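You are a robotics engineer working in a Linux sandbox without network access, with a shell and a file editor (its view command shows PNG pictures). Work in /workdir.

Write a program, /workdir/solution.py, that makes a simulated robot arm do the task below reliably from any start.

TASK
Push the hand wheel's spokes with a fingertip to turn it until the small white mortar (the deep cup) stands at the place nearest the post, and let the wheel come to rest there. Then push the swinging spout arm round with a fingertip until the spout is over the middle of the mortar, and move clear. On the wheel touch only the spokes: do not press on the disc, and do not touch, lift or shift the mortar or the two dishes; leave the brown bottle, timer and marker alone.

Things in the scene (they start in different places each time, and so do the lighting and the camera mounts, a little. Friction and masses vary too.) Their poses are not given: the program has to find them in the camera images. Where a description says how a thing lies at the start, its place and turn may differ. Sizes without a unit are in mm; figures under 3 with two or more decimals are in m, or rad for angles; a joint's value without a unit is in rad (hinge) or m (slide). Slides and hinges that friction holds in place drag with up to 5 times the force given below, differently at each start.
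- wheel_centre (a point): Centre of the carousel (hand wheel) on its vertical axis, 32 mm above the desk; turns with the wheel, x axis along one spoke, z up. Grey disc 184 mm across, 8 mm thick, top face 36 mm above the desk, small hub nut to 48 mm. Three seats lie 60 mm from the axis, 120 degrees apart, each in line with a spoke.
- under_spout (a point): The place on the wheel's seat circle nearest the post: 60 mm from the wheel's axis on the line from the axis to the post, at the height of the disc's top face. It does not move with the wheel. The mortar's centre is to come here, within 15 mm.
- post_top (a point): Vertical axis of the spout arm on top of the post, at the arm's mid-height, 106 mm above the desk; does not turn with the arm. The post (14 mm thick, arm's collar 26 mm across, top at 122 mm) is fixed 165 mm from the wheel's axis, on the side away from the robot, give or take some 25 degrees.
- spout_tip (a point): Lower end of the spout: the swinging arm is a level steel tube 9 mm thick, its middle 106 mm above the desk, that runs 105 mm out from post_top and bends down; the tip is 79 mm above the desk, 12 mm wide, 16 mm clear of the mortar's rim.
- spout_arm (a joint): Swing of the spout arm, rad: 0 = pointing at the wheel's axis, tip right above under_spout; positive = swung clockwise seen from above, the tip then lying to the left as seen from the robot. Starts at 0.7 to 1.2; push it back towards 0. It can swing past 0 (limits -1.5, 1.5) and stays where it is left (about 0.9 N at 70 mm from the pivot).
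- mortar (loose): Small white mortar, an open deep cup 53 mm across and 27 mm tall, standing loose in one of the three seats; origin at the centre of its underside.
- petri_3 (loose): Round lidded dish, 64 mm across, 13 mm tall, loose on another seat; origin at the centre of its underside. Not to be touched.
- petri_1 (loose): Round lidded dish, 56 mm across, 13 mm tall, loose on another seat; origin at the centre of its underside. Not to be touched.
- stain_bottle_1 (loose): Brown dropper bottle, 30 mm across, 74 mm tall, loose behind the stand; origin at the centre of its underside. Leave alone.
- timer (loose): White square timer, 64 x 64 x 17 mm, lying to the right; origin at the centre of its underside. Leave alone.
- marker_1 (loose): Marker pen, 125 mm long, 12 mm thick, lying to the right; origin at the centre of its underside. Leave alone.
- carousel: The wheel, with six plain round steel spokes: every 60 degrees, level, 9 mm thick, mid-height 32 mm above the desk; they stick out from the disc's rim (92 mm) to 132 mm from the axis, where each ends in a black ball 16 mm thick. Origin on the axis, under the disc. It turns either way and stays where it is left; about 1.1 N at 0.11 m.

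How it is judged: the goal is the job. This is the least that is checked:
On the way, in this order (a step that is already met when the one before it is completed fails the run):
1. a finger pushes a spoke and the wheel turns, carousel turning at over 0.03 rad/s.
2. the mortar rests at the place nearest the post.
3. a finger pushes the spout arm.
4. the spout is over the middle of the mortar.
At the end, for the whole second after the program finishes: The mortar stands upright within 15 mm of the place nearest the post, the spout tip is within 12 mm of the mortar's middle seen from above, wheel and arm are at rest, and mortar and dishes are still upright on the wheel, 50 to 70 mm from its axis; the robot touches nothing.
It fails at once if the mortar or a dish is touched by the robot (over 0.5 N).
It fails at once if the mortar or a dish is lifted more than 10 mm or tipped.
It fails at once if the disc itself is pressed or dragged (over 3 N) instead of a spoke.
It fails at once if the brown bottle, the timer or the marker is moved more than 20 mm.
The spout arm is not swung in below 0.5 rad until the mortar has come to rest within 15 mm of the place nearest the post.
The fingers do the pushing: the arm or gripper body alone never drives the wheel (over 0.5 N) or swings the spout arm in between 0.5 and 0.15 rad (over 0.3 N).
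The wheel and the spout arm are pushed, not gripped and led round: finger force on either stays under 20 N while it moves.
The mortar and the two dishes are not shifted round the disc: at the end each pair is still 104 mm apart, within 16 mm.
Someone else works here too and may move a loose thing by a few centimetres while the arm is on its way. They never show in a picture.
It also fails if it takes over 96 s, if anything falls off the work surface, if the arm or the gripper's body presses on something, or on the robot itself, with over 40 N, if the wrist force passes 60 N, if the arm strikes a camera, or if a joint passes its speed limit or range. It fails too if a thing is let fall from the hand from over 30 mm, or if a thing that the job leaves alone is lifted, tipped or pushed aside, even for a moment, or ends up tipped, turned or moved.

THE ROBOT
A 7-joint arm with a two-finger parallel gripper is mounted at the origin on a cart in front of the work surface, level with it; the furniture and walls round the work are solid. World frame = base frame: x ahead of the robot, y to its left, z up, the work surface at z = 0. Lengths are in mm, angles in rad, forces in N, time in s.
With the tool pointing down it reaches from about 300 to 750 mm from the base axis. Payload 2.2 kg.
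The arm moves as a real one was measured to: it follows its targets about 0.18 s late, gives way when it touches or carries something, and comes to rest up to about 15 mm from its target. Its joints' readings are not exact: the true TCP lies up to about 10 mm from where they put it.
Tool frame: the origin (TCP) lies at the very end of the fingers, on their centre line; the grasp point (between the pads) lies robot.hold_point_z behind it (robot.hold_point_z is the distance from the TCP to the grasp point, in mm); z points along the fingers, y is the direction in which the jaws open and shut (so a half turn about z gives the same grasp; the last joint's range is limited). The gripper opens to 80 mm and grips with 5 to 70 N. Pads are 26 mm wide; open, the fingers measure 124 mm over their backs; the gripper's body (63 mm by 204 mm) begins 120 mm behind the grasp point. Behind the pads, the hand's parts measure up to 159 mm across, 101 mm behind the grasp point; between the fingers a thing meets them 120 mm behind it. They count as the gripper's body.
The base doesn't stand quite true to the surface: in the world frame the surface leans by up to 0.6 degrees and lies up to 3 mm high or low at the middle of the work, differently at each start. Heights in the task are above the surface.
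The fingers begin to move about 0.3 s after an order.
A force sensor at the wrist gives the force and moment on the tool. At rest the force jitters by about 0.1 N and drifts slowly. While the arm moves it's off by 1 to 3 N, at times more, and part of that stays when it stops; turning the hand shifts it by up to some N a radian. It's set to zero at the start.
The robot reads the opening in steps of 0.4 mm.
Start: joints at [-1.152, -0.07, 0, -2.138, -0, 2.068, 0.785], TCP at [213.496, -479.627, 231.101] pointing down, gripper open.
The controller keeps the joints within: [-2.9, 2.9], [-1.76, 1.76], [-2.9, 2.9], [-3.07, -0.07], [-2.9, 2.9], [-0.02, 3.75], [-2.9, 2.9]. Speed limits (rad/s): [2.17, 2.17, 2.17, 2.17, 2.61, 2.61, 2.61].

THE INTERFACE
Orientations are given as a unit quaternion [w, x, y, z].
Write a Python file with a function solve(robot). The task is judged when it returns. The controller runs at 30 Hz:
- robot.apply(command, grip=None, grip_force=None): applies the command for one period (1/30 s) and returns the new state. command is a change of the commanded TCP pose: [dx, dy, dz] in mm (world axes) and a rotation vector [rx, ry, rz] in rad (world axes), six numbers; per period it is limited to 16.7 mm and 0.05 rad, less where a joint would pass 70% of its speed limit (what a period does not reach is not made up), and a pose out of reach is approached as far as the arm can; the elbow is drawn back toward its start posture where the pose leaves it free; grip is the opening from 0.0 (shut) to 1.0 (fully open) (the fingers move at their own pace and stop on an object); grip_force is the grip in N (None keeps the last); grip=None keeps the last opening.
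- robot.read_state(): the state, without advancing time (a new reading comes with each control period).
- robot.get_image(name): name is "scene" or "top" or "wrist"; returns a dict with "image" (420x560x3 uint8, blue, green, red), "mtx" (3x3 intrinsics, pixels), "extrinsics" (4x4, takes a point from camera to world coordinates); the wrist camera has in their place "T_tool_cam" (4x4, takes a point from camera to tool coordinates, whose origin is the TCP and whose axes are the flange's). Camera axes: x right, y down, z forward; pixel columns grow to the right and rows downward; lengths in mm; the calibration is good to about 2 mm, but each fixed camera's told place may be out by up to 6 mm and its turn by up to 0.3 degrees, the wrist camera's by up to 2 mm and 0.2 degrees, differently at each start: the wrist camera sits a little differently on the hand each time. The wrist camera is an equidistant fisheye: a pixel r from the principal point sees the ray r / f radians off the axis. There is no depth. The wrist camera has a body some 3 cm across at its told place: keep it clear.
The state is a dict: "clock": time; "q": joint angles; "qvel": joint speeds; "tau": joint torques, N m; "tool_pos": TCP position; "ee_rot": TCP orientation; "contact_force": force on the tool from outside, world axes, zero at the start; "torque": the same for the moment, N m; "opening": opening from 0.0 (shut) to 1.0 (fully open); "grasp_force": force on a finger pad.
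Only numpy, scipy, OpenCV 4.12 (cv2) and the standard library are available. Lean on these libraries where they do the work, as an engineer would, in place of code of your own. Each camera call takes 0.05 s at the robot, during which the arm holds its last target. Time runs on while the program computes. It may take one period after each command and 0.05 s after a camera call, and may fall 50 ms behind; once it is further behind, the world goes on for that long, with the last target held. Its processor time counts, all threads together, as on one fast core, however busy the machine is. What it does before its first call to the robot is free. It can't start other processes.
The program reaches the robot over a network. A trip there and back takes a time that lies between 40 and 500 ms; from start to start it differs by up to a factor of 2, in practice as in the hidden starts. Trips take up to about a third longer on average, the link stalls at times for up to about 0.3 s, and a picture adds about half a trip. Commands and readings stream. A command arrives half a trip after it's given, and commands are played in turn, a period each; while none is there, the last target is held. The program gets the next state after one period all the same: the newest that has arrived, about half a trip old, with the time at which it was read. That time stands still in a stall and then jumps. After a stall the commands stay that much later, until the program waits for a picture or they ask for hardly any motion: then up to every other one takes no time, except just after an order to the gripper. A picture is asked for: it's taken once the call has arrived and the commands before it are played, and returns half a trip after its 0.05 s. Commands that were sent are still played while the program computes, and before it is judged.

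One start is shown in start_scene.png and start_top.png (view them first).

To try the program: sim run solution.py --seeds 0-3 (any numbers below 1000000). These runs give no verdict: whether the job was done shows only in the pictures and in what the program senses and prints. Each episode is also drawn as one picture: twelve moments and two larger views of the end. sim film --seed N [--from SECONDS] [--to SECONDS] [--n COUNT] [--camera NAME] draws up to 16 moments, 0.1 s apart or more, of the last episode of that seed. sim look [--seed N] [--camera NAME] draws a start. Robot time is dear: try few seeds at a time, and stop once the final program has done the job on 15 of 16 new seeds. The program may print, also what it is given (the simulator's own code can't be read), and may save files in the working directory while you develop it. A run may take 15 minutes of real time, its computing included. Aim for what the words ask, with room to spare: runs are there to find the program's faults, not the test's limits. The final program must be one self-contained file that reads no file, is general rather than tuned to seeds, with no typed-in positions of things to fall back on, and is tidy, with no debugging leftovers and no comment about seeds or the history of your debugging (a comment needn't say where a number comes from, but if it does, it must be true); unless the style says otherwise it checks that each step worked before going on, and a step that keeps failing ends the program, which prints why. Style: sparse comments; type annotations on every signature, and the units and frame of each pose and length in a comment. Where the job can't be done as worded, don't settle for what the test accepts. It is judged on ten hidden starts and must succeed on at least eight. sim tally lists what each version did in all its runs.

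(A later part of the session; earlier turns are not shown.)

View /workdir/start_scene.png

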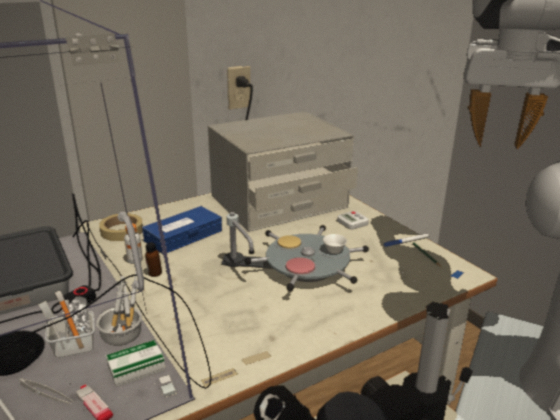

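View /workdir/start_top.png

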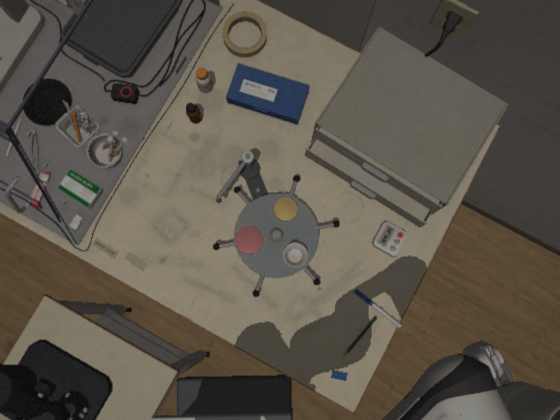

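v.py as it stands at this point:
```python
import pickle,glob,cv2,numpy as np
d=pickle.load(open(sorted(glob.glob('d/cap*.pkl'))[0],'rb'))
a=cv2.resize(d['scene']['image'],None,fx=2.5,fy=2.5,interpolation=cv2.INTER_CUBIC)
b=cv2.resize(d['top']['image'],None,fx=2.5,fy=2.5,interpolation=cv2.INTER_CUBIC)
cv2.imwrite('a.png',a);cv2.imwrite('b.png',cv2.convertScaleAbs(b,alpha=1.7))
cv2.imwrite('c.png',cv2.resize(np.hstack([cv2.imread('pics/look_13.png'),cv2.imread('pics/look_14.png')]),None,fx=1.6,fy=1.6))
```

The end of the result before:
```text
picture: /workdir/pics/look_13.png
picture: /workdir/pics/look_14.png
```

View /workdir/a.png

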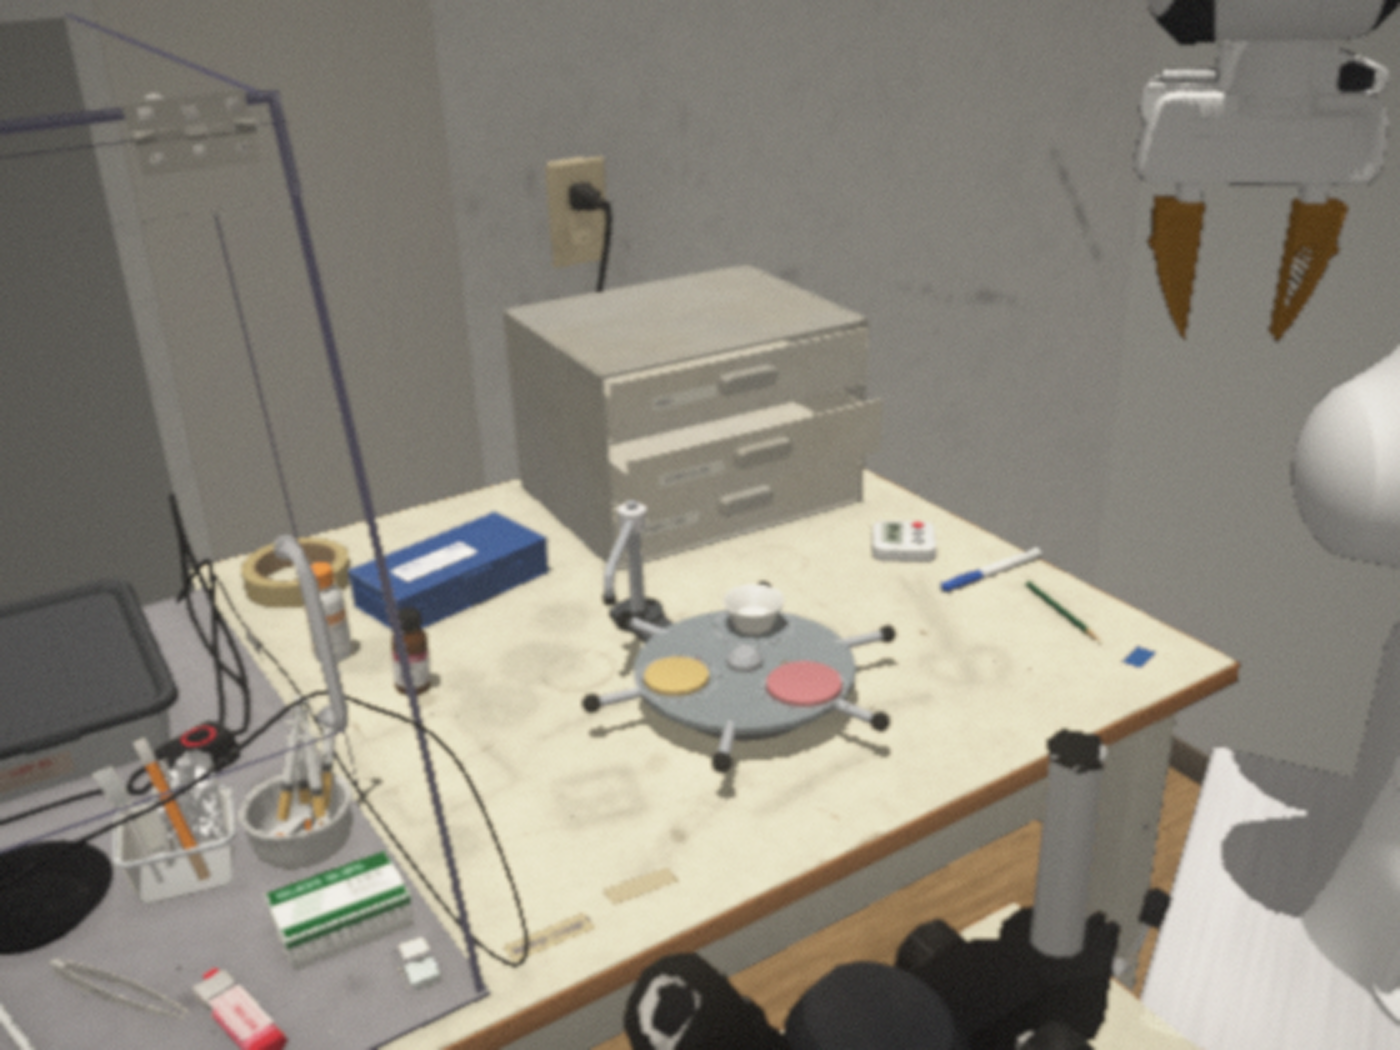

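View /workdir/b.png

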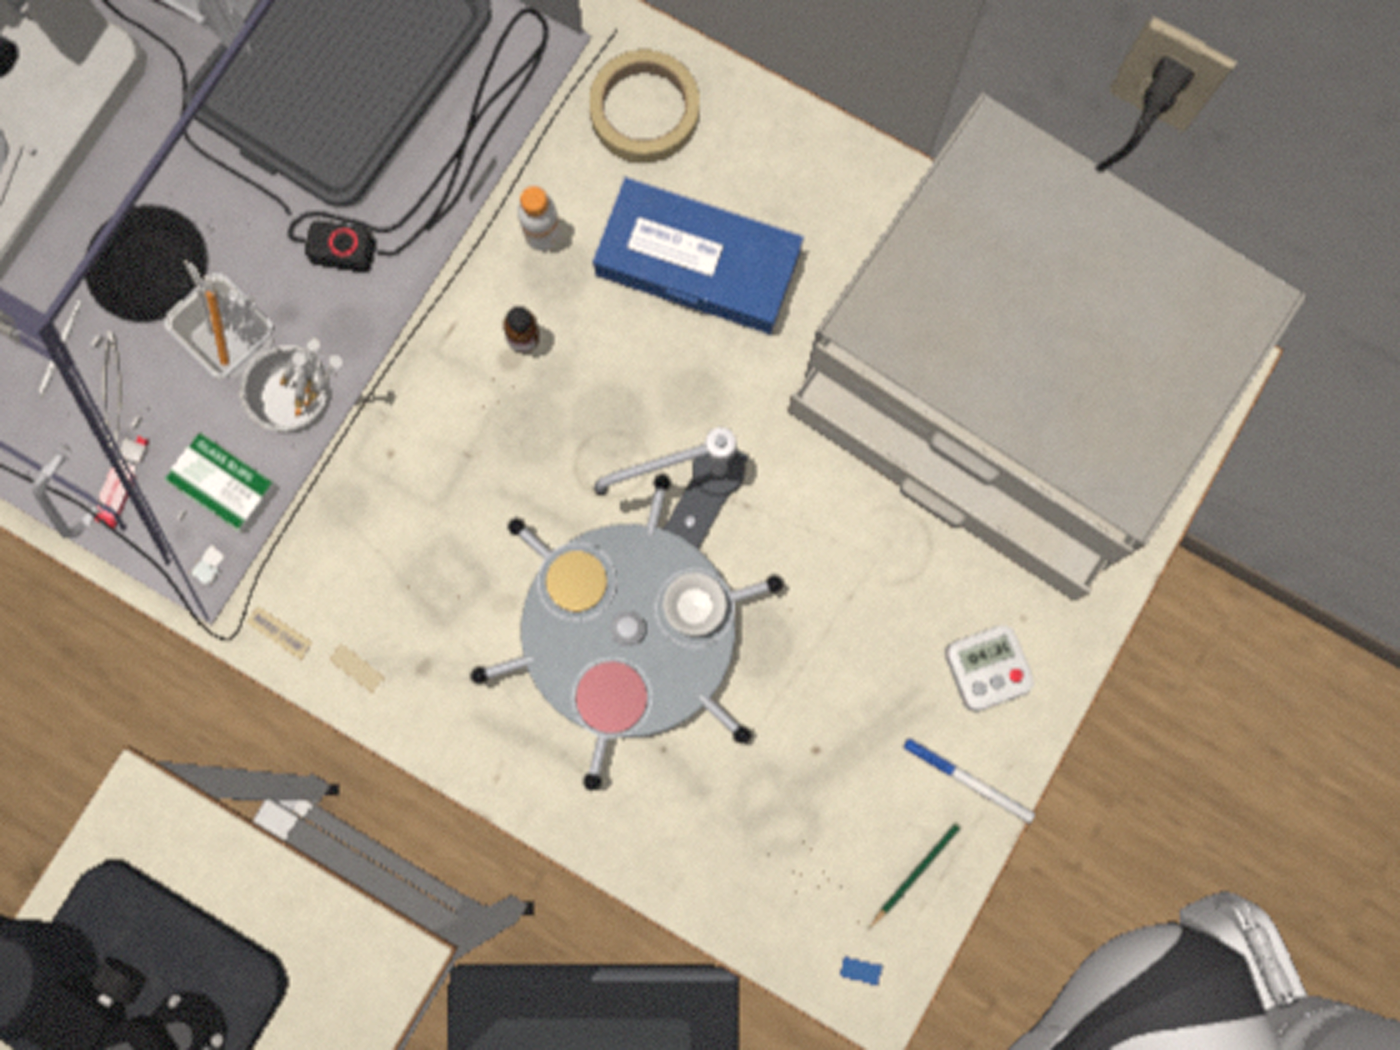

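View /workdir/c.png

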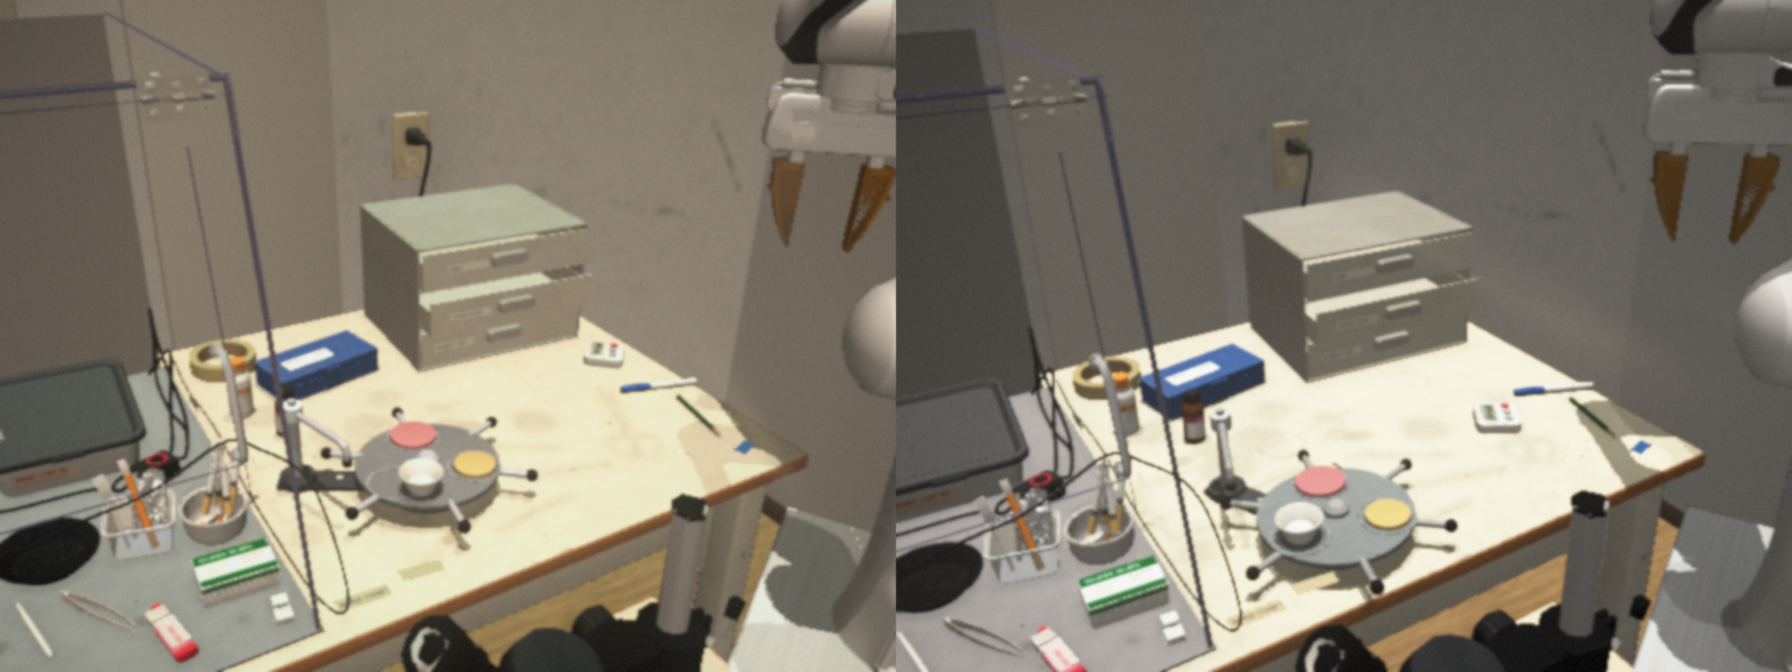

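```bash
cd /workdir; cat > v.py <<'E'
import pickle,glob,cv2,numpy as np
d=pickle.load(open(sorted(glob.glob('d/cap*.pkl'))[0],'rb'))
def ray(n,p):
    c=d[n];v=np.linalg.inv(c['mtx'])@[(p[0]+.5)/2.5-.5,(p[1]+.5)/2.5-.5,1];v=c['extrinsics'][:3,:3]@v;return c['extrinsics'][:3,3],v/np.linalg.norm(v)
def tri(a,b):
    A=0;B=0
    for o,v in (ray('scene',a),ray('top',b)):
        M=np.eye(3)-np.outer(v,v);A=A+M;B=B+M@o
    return np.linalg.solve(A,B).round()
def pl(n,p,z):
    o,v=ray(n,p);return (o+v*(z-o[2])/v[2]).round()
print('encl bot',tri((483,992),(212,622)),'top',tri((272,97),(48,328)),pl('top',(590,38),0), pl('top',(265,0),490))
print('cab',tri((605,378),(820,335)),tri((865,320),(1140,543)),tri((612,460),(792,400)),tri((880,400),(1087,592)))
print('post',tri((631,510),(720,441)),'hub',tri((744,655),(628,627)))
print('pole',pl('scene',(1075,750),0),pl('scene',(1075,750),100),pl('scene',(1075,750),200))
cs=[(243,232),(262,244),(201,230),(212,254),(233,236),(162,250),(198,230),(237,217),(243,228),(257,279),(241,253),(244,230)]
ims=[]
for i,c in enumerate(cs):
    im=cv2.imread('pics/look_%d.png'%(i+1))[c[1]-100:c[1]+70,c[0]-85:c[0]+85]
    ims.append(cv2.convertScaleAbs(cv2.resize(im,None,fx=2.6,fy=2.6,interpolation=cv2.INTER_CUBIC),alpha=1.6))
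cv2.imwrite('b.png',np.vstack([np.hstack(ims[i:i+4]) for i in range(0,12,4)]))
E
python3 v.py
```

View /workdir/b.png

```text
encl bot [522. 300.   4.] top [627. 237. 533.] [1081.  -22.    0.] [852. 140. 490.]
cab [ 723. -222.  201.] [ 559. -463.  201.] [ 698. -200.  130.] [ 532. -439.  127.]
post [ 659. -146.  113.] hub [513. -68.  44.]
pole [ 240. -109.    0.] [217.  29. 100.] [194. 167. 200.]
```

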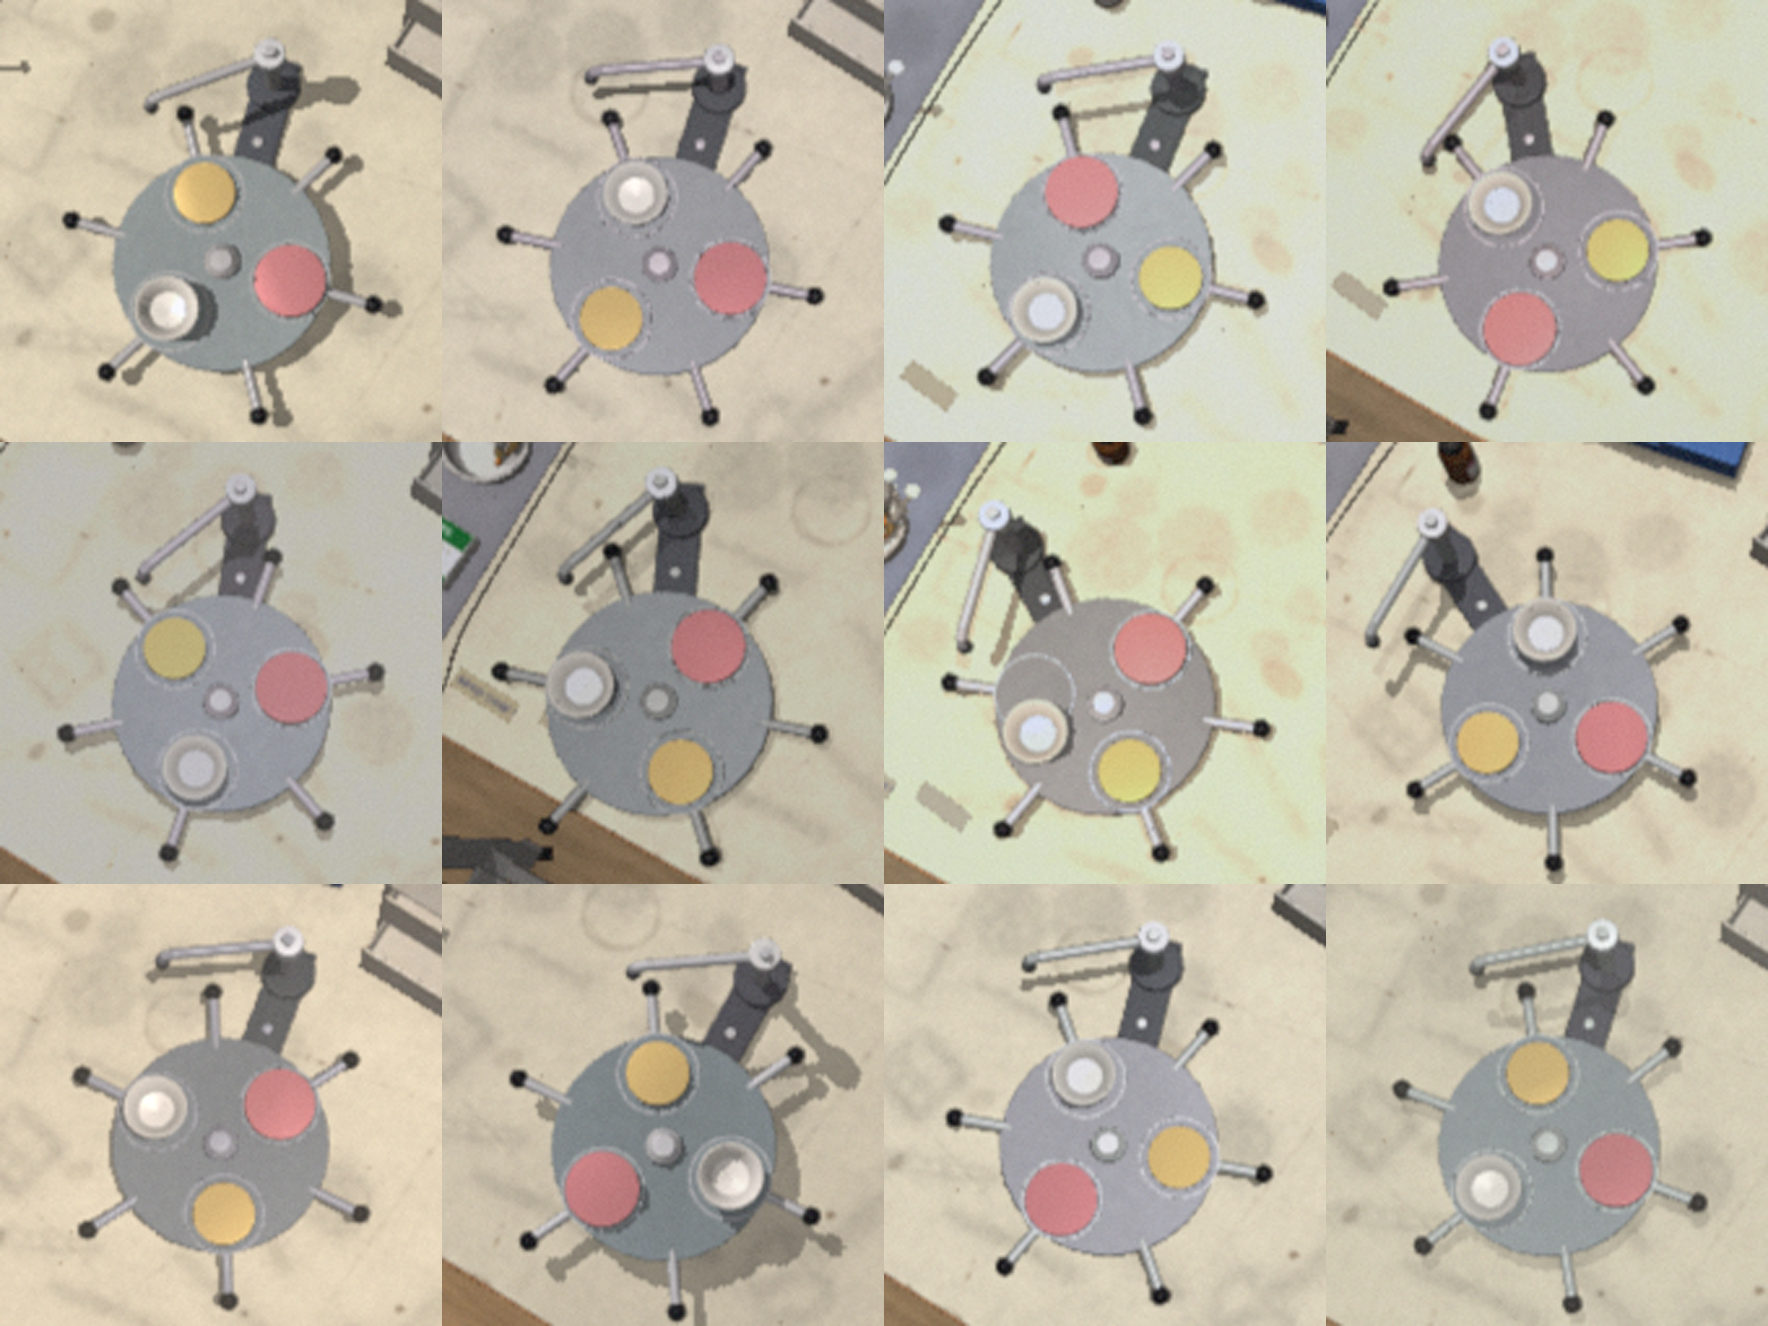

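```bash
cd /workdir; cat > base.py <<'E'
import numpy as np, cv2, pickle, time
from scipy.spatial.transform import Rotation
cv2.setNumThreads(1)
def unit(a): return np.stack([np.cos(a),np.sin(a)],-1)
class View:
    def __init__(s,shot,state=None):
        s.image=shot['image']; s.mtx=shot['mtx']; s.fisheye='T_tool_cam' in shot
        if s.fisheye:
            T=np.eye(4);T[:3,:3]=Rotation.from_quat(state['ee_rot'],scalar_first=True).as_matrix();T[:3,3]=state['tool_pos']
            s.pose=T@shot['T_tool_cam']
        else: s.pose=shot['extrinsics']
    def project(s,p):
        c=(p-s.pose[:3,3])@s.pose[:3,:3]
        if s.fisheye:
            r=np.maximum(np.hypot(c[...,0],c[...,1]),1e-9);k=np.arctan2(r,c[...,2])/r
        else: k=1/c[...,2]
        return c[...,:2]*k[...,None]*s.mtx[0,0]+s.mtx[:2,2]
    def plan(s,c,z,half,step):
        g=np.arange(-half,half+step/2,step);X,Y=np.meshgrid(c[0]+g,c[1]+g,indexing='ij')
        uv=s.project(np.stack([X,Y,np.full_like(X,z)],-1)).astype(np.float32)
        return cv2.remap(s.image,uv,None,cv2.INTER_LINEAR,borderMode=cv2.BORDER_REPLICATE)
def find_wheel(v,c=(525,0),half=400,step=2.):
    g=np.log(v.plan(c,32,half,step).max(2).astype(np.float32)+8)
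    r=cv2.morphologyEx(cv2.GaussianBlur(g,(0,0),2.5/step),cv2.MORPH_BLACKHAT,cv2.getStructuringElement(cv2.MORPH_ELLIPSE,(13,13)))
    d=cv2.GaussianBlur(g,(0,0),10/step)-cv2.GaussianBlur(g,(0,0),4/step)
    r=np.clip(d,0,.3)
    m=int(132/step)+1;n=len(r)-2*m;best=[]
    for a in np.radians(np.arange(0,60,1.5)):
        o=np.rint(132/step*unit(a+np.arange(6)*np.pi/3)).astype(int)+m
        best.append(sum(r[i:i+n,j:j+n] for i,j in o)/6)
    best=np.array(best);k,i,j=np.unravel_index(best.argmax(),best.shape)
    b=best.max(0).copy();b[max(i-8,0):i+8,max(j-8,0):j+8]=0
    return np.array(c)-half+step*(m+np.array([i,j])),np.radians(k*1.5),best.max(),b.max()
E
cat > v.py <<'E'
from base import *
import glob
d=pickle.load(open(sorted(glob.glob('d/cap*.pkl'))[0],'rb'))
for i in range(1,13):
    s=dict(d['top']);s['image']=cv2.imread('pics/look_%d.png'%i);t=time.time();print(find_wheel(View(s)),time.time()-t)
E
python3 v.py
cat base.py > e1.py; cat >> e1.py <<'E'
def down(yaw): return Rotation.from_euler('z',yaw)*Rotation.from_euler('x',np.pi)
def solve(robot):
    log=[];shots=[]
    s=robot.read_state()
    top=robot.get_image('top');c,a,_,_=find_wheel(View(top));print(c,a)
    P=[s['tool_pos'].copy(),Rotation.from_quat(s['ee_rot'],scalar_first=True)]
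    def go(p,R,T,hold=1.2):
        p0,R0=P;n=int(T*30);rv=(R*R0.inv()).as_rotvec();u=0
        for i in range(1,n+1+int(hold*30)):
            w=(1-np.cos(np.pi*min(i/n,1)))/2
            st=robot.apply(np.r_[(p-p0)*(w-u),rv*(w-u)],grip=0.0,grip_force=20);u=w
            log.append((p0+(p-p0)*w,st))
        P[:]=[p,R]
        print('err',(st['tool_pos']-p).round(1),np.degrees((Rotation.from_quat(st['ee_rot'],scalar_first=True)*R.inv()).as_rotvec()).round(2),st['contact_force'].round(1),st['q'].round(2),st['clock'])
    def snap():
        im=robot.get_image('wrist');shots.append((im,robot.read_state()))
    R=down(-np.pi/2)
    go(np.r_[c+[15,85],240],R,3.5);snap()
    go(np.r_[c+[15,85],170],R,1.);snap()
    go(np.r_[c+[-100,-60],90],R,2);snap()
    sc=robot.get_image('scene')
    pickle.dump(dict(top=top,shots=shots,log=log,c=c,a=a,scene=sc),open('d/e1_%d_%d.pkl'%tuple(c),'wb'))
E
sim run e1.py --seeds 0,6,8,11
```

```text
(array([555., -48.]), np.float64(0.23561944901923448), np.float32(0.29999998), np.float32(0.17946874)) 0.04176020622253418
(array([529., -86.]), np.float64(0.2879793265790644), np.float32(0.29999998), np.float32(0.15840735)) 0.02534651756286621
(array([559.,  44.]), np.float64(0.2617993877991494), np.float32(0.29999998), np.float32(0.16792399)) 0.026628732681274414
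(array([507.,  18.]), np.float64(0.6544984694978736), np.float32(0.29999998), np.float32(0.16834109)) 0.026029348373413086
(array([549., -24.]), np.float64(0.7068583470577035), np.float32(0.29999998), np.float32(0.1632442)) 0.025603294372558594
(array([517., 128.]), np.float64(0.3141592653589793), np.float32(0.29999998), np.float32(0.1606853)) 0.02696681022644043
(array([559.,  50.]), np.float64(0.34033920413889424), np.float32(0.29999998), np.float32(0.1705039)) 0.026057004928588867
(array([585., -36.]), np.float64(0.026179938779914945), np.float32(0.29999998), np.float32(0.24077193)) 0.02565741539001465
(array([569., -46.]), np.float64(0.026179938779914945), np.float32(0.29999998), np.float32(0.17493242)) 0.02552318572998047
(array([455., -78.]), np.float64(0.05235987755982989), np.float32(0.29999998), np.float32(0.15618838)) 0.024402856826782227
(array([513., -46.]), np.float64(0.3141592653589793), np.float32(0.29999998), np.float32(0.16572045)) 0.02489304542541504
(array([561., -50.]), np.float64(0.1308996938995747), np.float32(0.29999998), np.float32(0.15346576)) 0.02641773223876953
seed 0: ran (12.96 s)
  peaks (forces smoothed over 0.04 s; joint_speed as a share of its limit): {'wrist_N': 0.58, 'joint_speed': 0.27}
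  printed:
    [517. -64.] 0.7853981633974483
    err [-3.8  2.  -1.6] [ 0.81 -0.73  0.56] [ 2.2 -0.7 -0.1] [-0.3  -0.08  0.33 -2.13  0.05  2.07  2.35] 4.9167
    err [-0.3  3.   1.8] [1.07 0.57 0.53] [ 2.  -0.6 -0.1] [-0.12  0.02  0.16 -2.19  0.02  2.2   2.37] 7.425
    err [ 5.1  3.1 -3.5] [ 0.7   0.82 -1.58] [ 2.5 -0.9 -0.1] [-0.22 -0.08 -0.06 -2.57  0.01  2.47  2.1 ] 10.9333
seed 6: ran (12.97 s)
  peaks (forces smoothed over 0.04 s; joint_speed as a share of its limit): {'wrist_N': 0.58, 'joint_speed': 0.28}
  printed:
    [523. -48.] 0.7330382858376184
    err [-3.9  1.9 -1.6] [ 0.85 -0.7   0.56] [ 0.9 -0.8 -0.1] [-0.28 -0.06  0.34 -2.11  0.04  2.06  2.39] 4.925
    err [-0.4  2.8  1.8] [1.02 0.6  0.53] [ 0.9 -0.6 -0. ] [-0.1   0.04  0.16 -2.16  0.01  2.19  2.4 ] 7.45
    err [ 5.1  3.4 -3.5] [ 0.68  0.84 -1.58] [ 0.9 -0.8  0.1] [-0.19 -0.08 -0.06 -2.56  0.01  2.47  2.13] 10.9667
seed 8: ran (12.89 s)
  peaks (forces smoothed over 0.04 s; joint_speed as a share of its limit): {'wrist_N': 2.41, 'joint_speed': 0.31}
  printed:
    [557.  30.] 0.3141592653589793
    err [-3.6 -0.1 -2.1] [ 0.53 -0.54  0.55] [-1.1  1.5  0. ] [-0.18  0.08  0.38 -1.94 -0.03  2.03  2.56] 4.8917
    err [ 0.1 -0.   0.7] [0.19 0.6  0.46] [-1.1  1.5  0.3] [ 0.04  0.17  0.16 -2.   -0.03  2.16  2.56] 7.5667
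    err [ 4.2 -0.6 -3.5] [-0.9   0.97 -0.85] [-1.1  1.7  0.2] [-0.03 -0.02 -0.03 -2.49 -0.03  2.46  2.33] 11.0083
seed 11: ran (12.67 s)
  peaks (forces smoothed over 0.04 s; joint_speed as a share of its limit): {'wrist_N': 0.58, 'joint_speed': 0.25}
  printed:
    [451. -90.] 0.07853981633974483
    err [-7.6  1.6 -1. ] [0.64 0.12 0.5 ] [-0.5  0.1  0.1] [-0.34 -0.29  0.31 -2.34  0.11  2.05  2.25] 4.8833
    err [-0.1  2.6  2.9] [0.97 0.43 0.49] [-0.6  0.3 -0. ] [-0.17 -0.17  0.15 -2.41  0.05  2.23  2.29] 7.3417
    err [ 4.4  1.7 -3.3] [ 0.55  0.99 -1.38] [-0.6  0.3  0.1] [-0.31 -0.23 -0.09 -2.73 -0.03  2.48  2.  ] 10.8
seed 0 drawn, picture: /workdir/pics/film_6_0.png
seed 6 drawn, picture: /workdir/pics/film_6_6.png
seed 8 drawn, picture: /workdir/pics/film_6_8.png
seed 11 drawn, picture: /workdir/pics/film_6_11.png
4 run
```

```bash
cd /workdir; cat > v.py <<'E'
from base import *
import glob
rows=[]
for f in sorted(glob.glob('d/e1*')):
    d=pickle.load(open(f,'rb'));rows.append(np.hstack([s[0]['image'] for s in d['shots']]))
cv2.imwrite('a.png',np.vstack(rows))
for p,s in d['log'][::6]: print(round(s['clock'],2),p.round(1),(s['tool_pos']-p).round(1),s['contact_force'].round(1),round(s['opening'],2))
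E
python3 v.py
```

View /workdir/a.png

View /workdir/pics/film_6_8.png

```text
0.22 [ 213.7 -479.9  232. ] [-0.1 -0.1 -0. ] [ 0. -0. -0.] 1.0
0.42 [ 217.6 -473.5  232.1] [-3.9 -6.5 -0.1] [ 0.   0.1 -0.1] 1.0
0.62 [ 227.  -457.8  232.3] [-12.6 -21.9  -0.3] [-0.3  0.2 -0.1] 1.0
0.82 [ 241.8 -433.2  232.7] [-20.1 -41.2  -1.4] [ 0.7  0.3 -0.9] 0.81
1.02 [ 261.5 -400.6  233.1] [-25.9 -56.2  -2.5] [ 1.4 -1.  -0.8] 0.56
1.22 [ 285.4 -360.9  233.6] [-32.6 -69.6  -2. ] [ 0.2 -0.2 -0.8] 0.32
1.42 [ 312.7 -315.6  234.2] [-37.2 -79.2  -1.4] [-1.5 -1.2 -0.8] 0.07
1.62 [ 342.6 -265.9  234.9] [-39.7 -85.8  -1.3] [-0.1  0.  -0.5] 0.0
1.82 [ 374.1 -213.6  235.6] [-41.1 -89.6  -1.4] [-1.   0.7  1.4] 0.0
2.02 [ 406.2 -160.3  236.3] [-42.1 -90.3  -1.5] [-0.4  1.1 -1.6] 0.0
2.2 [ 437.9 -107.6  237. ] [-45.4 -92.9  -1.8] [ 0.  -0.1  0.7] 0.0
2.2 [468.1 -57.4 237.7] [ -75.7 -143.1   -2.5] [ 0.  -0.1  0.7] 0.0
2.62 [496.  -11.3 238.3] [ -71.9 -113.3   -5.8] [-1.1 -0.3 -0.6] 0.0
2.82 [520.5  29.4 238.9] [ -81.5 -129.1   -3. ] [ 0.7 -2.   0. ] 0.0
3.02 [540.9  63.3 239.3] [ -73.5 -107.4   -0.9] [-2.7 -0.6  1.6] 0.0
3.23 [556.5  89.3 239.7] [-62.4 -82.8   0. ] [-0.9  1.5 -0.3] 0.0
3.42 [566.9 106.5 239.9] [-49.1 -63.7  -0.1] [-1.7  2.   1.1] 0.0
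3.62 [571.7 114.5 240. ] [-33.7 -41.9  -0.8] [-1.   1.2  1.4] 0.0
3.82 [572. 115. 240.] [-19.1 -17.4  -1.4] [-0.1  1.4 -0.6] 0.0
4.02 [572. 115. 240.] [-9.8 -3.1 -1.5] [-1.1  2.3  0.5] 0.0
4.22 [572. 115. 240.] [-5.4  1.7 -1.9] [-1.4  1.7  0.1] 0.0
4.42 [572. 115. 240.] [-4.3  0.9 -1.9] [-1.1  1.5  0.1] 0.0
4.62 [572. 115. 240.] [-3.9  0.3 -1.8] [-1.1  1.5  0.2] 0.0
4.82 [572. 115. 240.] [-3.7  0.  -2.1] [-1.2  1.7  0.1] 0.0
5.49 [572. 115. 237.] [-3.  -0.9  0.5] [-1.1  1.5  0.2] 0.0
5.69 [572.  115.  222.5] [-3.  -1.1 14.9] [-1.2  1.5  0.2] 0.0
5.89 [572.  115.  201.3] [-3.7 -1.3 31.7] [-1.6  1.6  0.5] 0.0
6.09 [572.  115.  181.6] [-1.9 -0.1 36.5] [-1.7  0.7  0.6] 0.0
6.29 [572.  115.  170.8] [-0.7  1.  24.2] [-1.1  1.2 -0.4] 0.0
6.49 [572. 115. 170.] [-0.7  1.6  7.1] [-0.8  1.2  0.3] 0.0
6.69 [572. 115. 170.] [-0.7  1.5  1.5] [-1.3  1.4 -0.2] 0.0
6.89 [572. 115. 170.] [-0.4  1.3  1.3] [-1.1  1.3  0.3] 0.0
7.09 [572. 115. 170.] [-0.2  0.9  1.1] [-1.1  1.6  0.1] 0.0
7.3 [572. 115. 170.] [-0.1  0.5  0.9] [-0.9  1.5 -0.1] 0.0
7.49 [572. 115. 170.] [0.  0.1 0.7] [-1.2  1.5  0.5] 0.0
7.95 [570.7 113.4 169.1] [1.4 1.2 1.4] [-1.2  1.4  0.3] 0.0
8.14 [564.3 105.3 164.6] [8.  8.9 5.8] [-1.4  1.6  0.3] 0.0
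8.34 [553.   91.  156.8] [18.7 19.6 11. ] [-0.4  2.   0.5] 0.0
8.54 [537.9  72.  146.3] [28.6 28.5 12.6] [-1.1  2.8  0.5] 0.0
8.75 [520.5  50.1 134.2] [34.2 33.6 14.1] [-1.5  3.3  0.3] 0.0
8.95 [502.5  27.4 121.7] [36.5 35.5 15.5] [ 1.1  1.1 -0.2] 0.0
9.14 [485.8   6.3 110. ] [36.1 33.7 15.2] [-0.5  0.4  1. ] 0.0
9.34 [471.8 -11.4 100.3] [31.8 28.1 12.3] [-0.9  1.7 -0.3] 0.0
9.54 [462.  -23.7  93.5] [24.7 20.4  8. ] [-2.3  2.3  0.5] 0.0
9.74 [457.3 -29.6  90.2] [16.  11.1  2.6] [-1.4  2.1  0.9] 0.0
9.94 [457. -30.  90.] [ 8.   2.9 -2.1] [-0.8  1.8  0.4] 0.0
10.15 [457. -30.  90.] [ 4.5 -0.1 -3.9] [-1.4  1.6  0.2] 0.0
10.34 [457. -30.  90.] [ 4.2 -0.1 -3.6] [-1.1  1.6  0.2] 0.0
10.54 [457. -30.  90.] [ 4.3 -0.1 -3.5] [-1.2  1.7  0.3] 0.0
10.74 [457. -30.  90.] [ 4.3 -0.2 -3.5] [-1.2  1.5  0.3] 0.0
10.94 [457. -30.  90.] [ 4.2 -0.5 -3.5] [-1.3  1.6  0.2] 0.0
```

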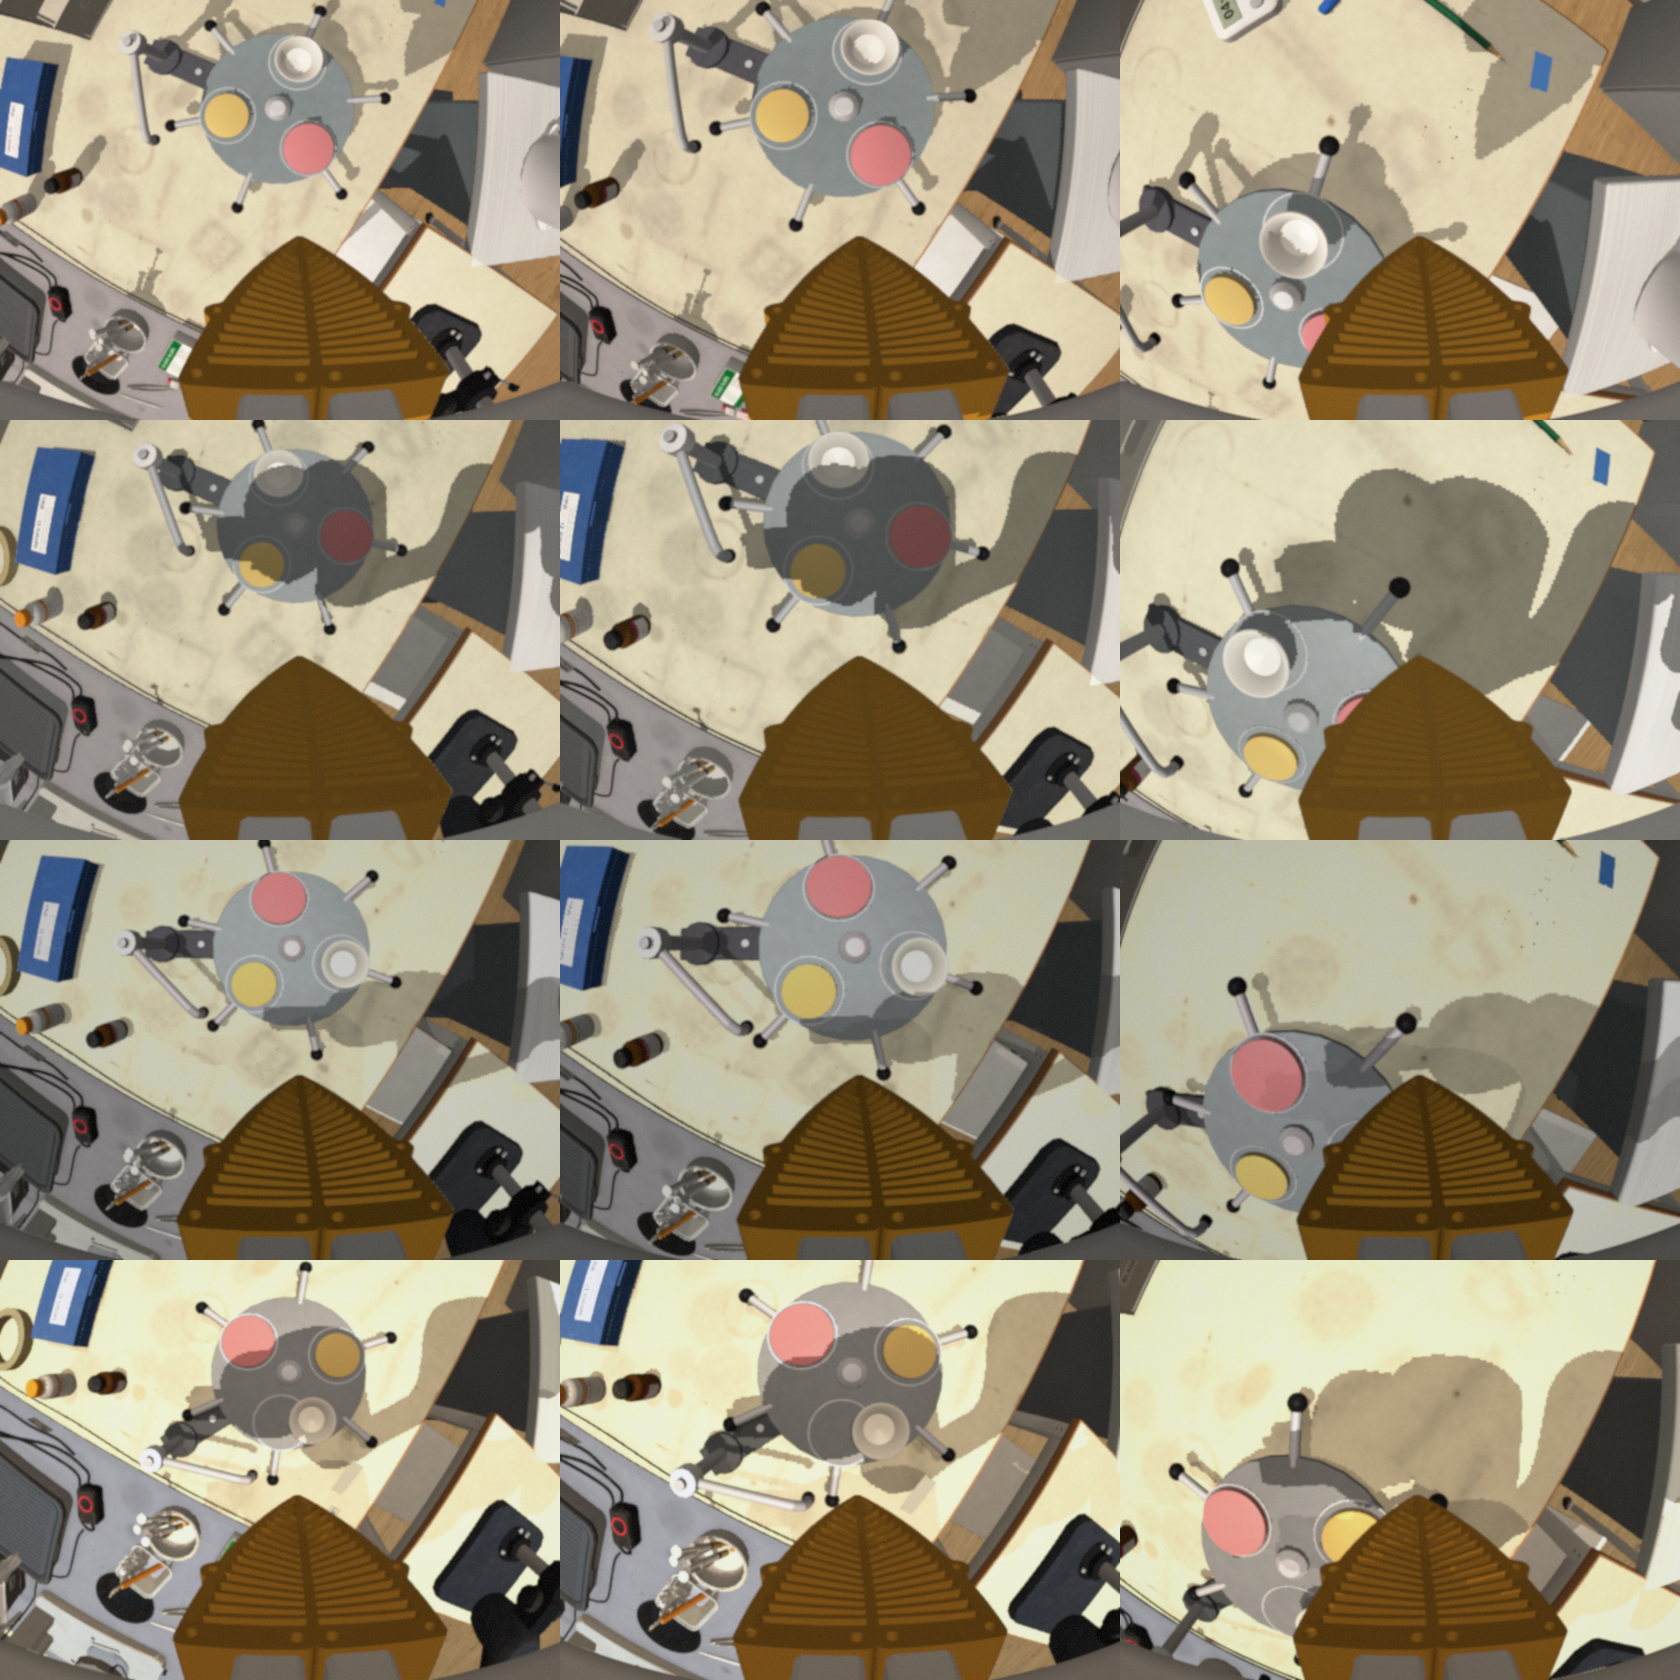

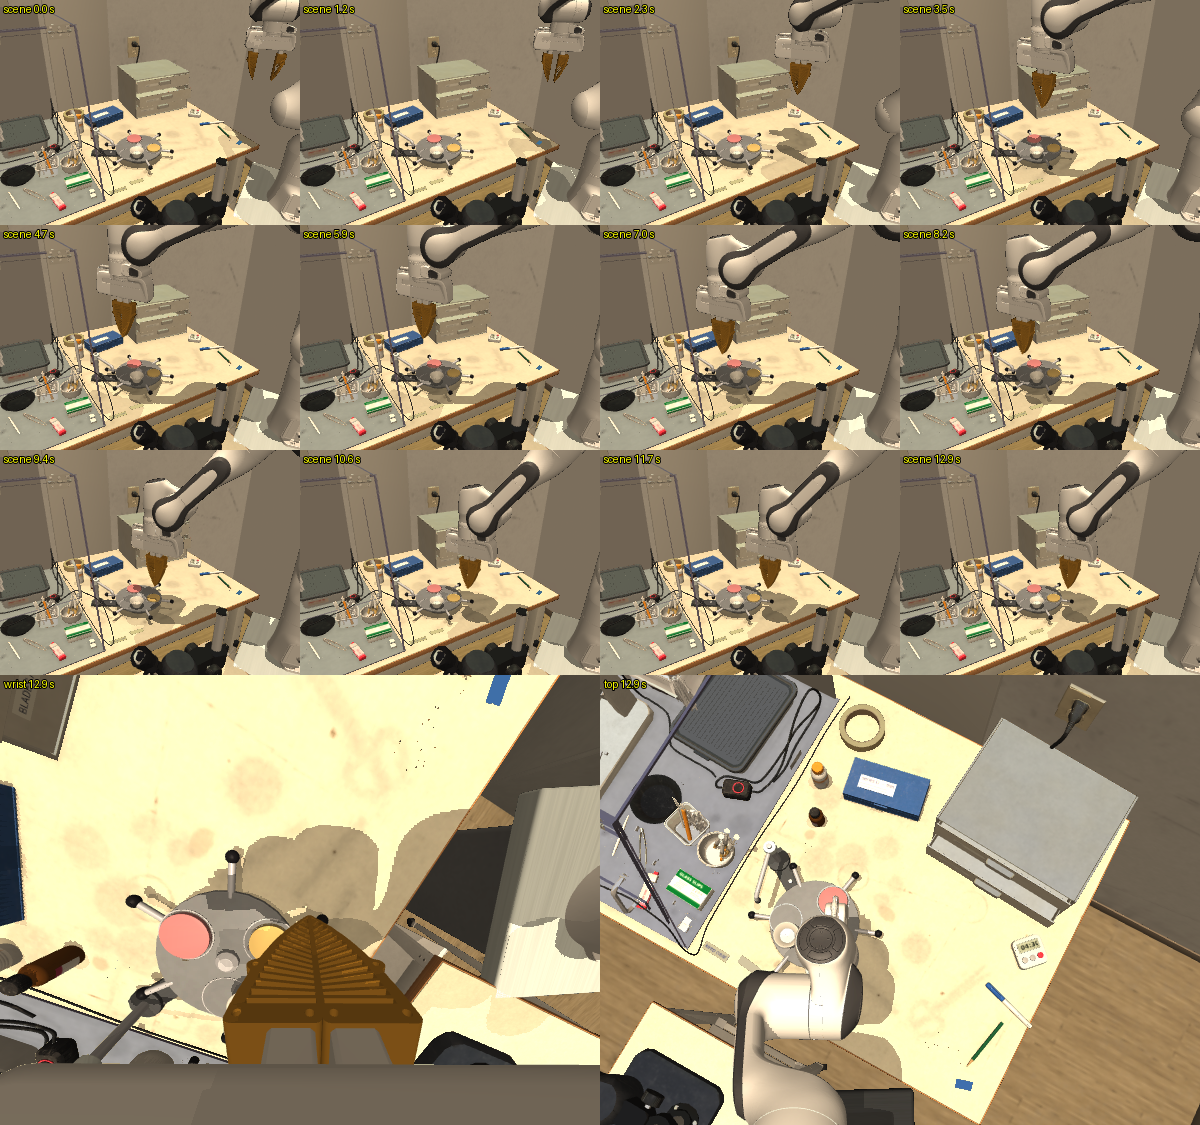

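```bash
cd /workdir; cat > v.py <<'E'
from base import *
import glob
d=pickle.load(open(sorted(glob.glob('d/e1*'))[1],'rb'))
im,st=d['shots'][2];v=View(im,st)
b,g,r=[im['image'][...,i].astype(float) for i in range(3)]
m=(b<.45*r)&(r>40)
T=im['T_tool_cam'];K=im['mtx']
def bp(u,w,x):
    p=(np.array([u,w])-K[:2,2])/K[0,0];th=np.linalg.norm(p);ray=T[:3,:3]@np.r_[p/th*np.sin(th),np.cos(th)]
    return (T[:3,3]+ray*(x-T[0,3])/ray[0]).round(1)
for row in range(234,380,8):
    c=np.nonzero(m[row,170:470])[0]+170
    if len(c): print(row,[(bp(c[0],row,x)[1:],bp(c[-1],row,x)[1:]) for x in (5,13)])
sc=View(d['scene']);R=Rotation.from_quat(st['ee_rot'],scalar_first=True)
print(sc.project(st['tool_pos']))
c=pickle.load(open(sorted(glob.glob('d/cap*'))[1],'rb'))
u=sc.project(st['tool_pos']).astype(int)
a=cv2.resize(d['scene']['image'][u[1]-120:u[1]+30,u[0]-70:u[0]+70],None,fx=6,fy=6,interpolation=cv2.INTER_CUBIC)
b=cv2.resize(c['wrist']['image'][195:,:],None,fx=2,fy=2,interpolation=cv2.INTER_CUBIC)
b2=cv2.resize(im['image'][195:,:],None,fx=2,fy=2,interpolation=cv2.INTER_CUBIC)
cv2.imwrite('a.png',np.hstack([a,np.vstack([b,b2])]))
E
python3 v.py
```

View /workdir/a.png

```text
242 [(array([-5.4,  4.8]), array([9.6, 4.6])), (array([ -5.9, -16. ]), array([  7.5, -16.2]))]
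250 [(array([-12.1,  -8.3]), array([16.8, -8.8])), (array([-11.9, -27.7]), array([ 13.9, -28.1]))]
258 [(array([-17.6, -20.1]), array([ 22.6, -20.8])), (array([-16.7, -38.2]), array([ 19.1, -38.8]))]
266 [(array([-22.4, -30.6]), array([ 26.8, -31.6])), (array([-21. , -47.5]), array([ 22.8, -48.4]))]
274 [(array([-26.8, -40.1]), array([ 31.1, -41.4])), (array([-24.9, -56. ]), array([ 26.6, -57.2]))]
282 [(array([-29.3, -48.8]), array([ 33. , -50.3])), (array([-27.1, -63.7]), array([ 28.3, -65.1]))]
290 [(array([-31.6, -56.7]), array([ 35.8, -58.6])), (array([-29.2, -70.8]), array([ 30.8, -72.5]))]
298 [(array([-33.3, -64. ]), array([ 37.4, -66.1])), (array([-30.7, -77.3]), array([ 32.3, -79.2]))]
306 [(array([-38.6, -71. ]), array([ 45.2, -74. ])), (array([-35.4, -83.5]), array([ 39.2, -86.2]))]
314 [(array([-40.3, -77.3]), array([ 42.9, -80. ])), (array([-37. , -89.1]), array([ 37.2, -91.6]))]
322 [(array([-38.8, -82.9]), array([ 41.7, -85.8])), (array([-35.6, -94.1]), array([ 36.1, -96.7]))]
330 [(array([-38.1, -88.2]), array([ 42.6, -91.5])), (array([-35. , -98.8]), array([  36.9, -101.8]))]
338 [(array([-38.9, -93.3]), array([ 43.4, -96.9])), (array([ -35.7, -103.4]), array([  37.6, -106.6]))]
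346 [(array([-39.3, -98.1]), array([  44.2, -102. ])), (array([ -36.1, -107.6]), array([  38.3, -111.2]))]
354 [(array([ -39.7, -102.6]), array([  50.6, -108.2])), (array([ -36.4, -111.6]), array([  44. , -116.7]))]
362 [(array([ -40.1, -106.8]), array([  53.7, -113.6])), (array([ -36.8, -115.4]), array([  46.8, -121.4]))]
370 [(array([ -40.5, -110.9]), array([  44.7, -115.5])), (array([ -37.1, -119.1]), array([  38.8, -123.2]))]
378 [(array([ -40.9, -114.7]), array([  42.4, -119. ])), (array([ -37.4, -122.5]), array([  36.7, -126.3]))]
[345.6735645  240.21340702]
```

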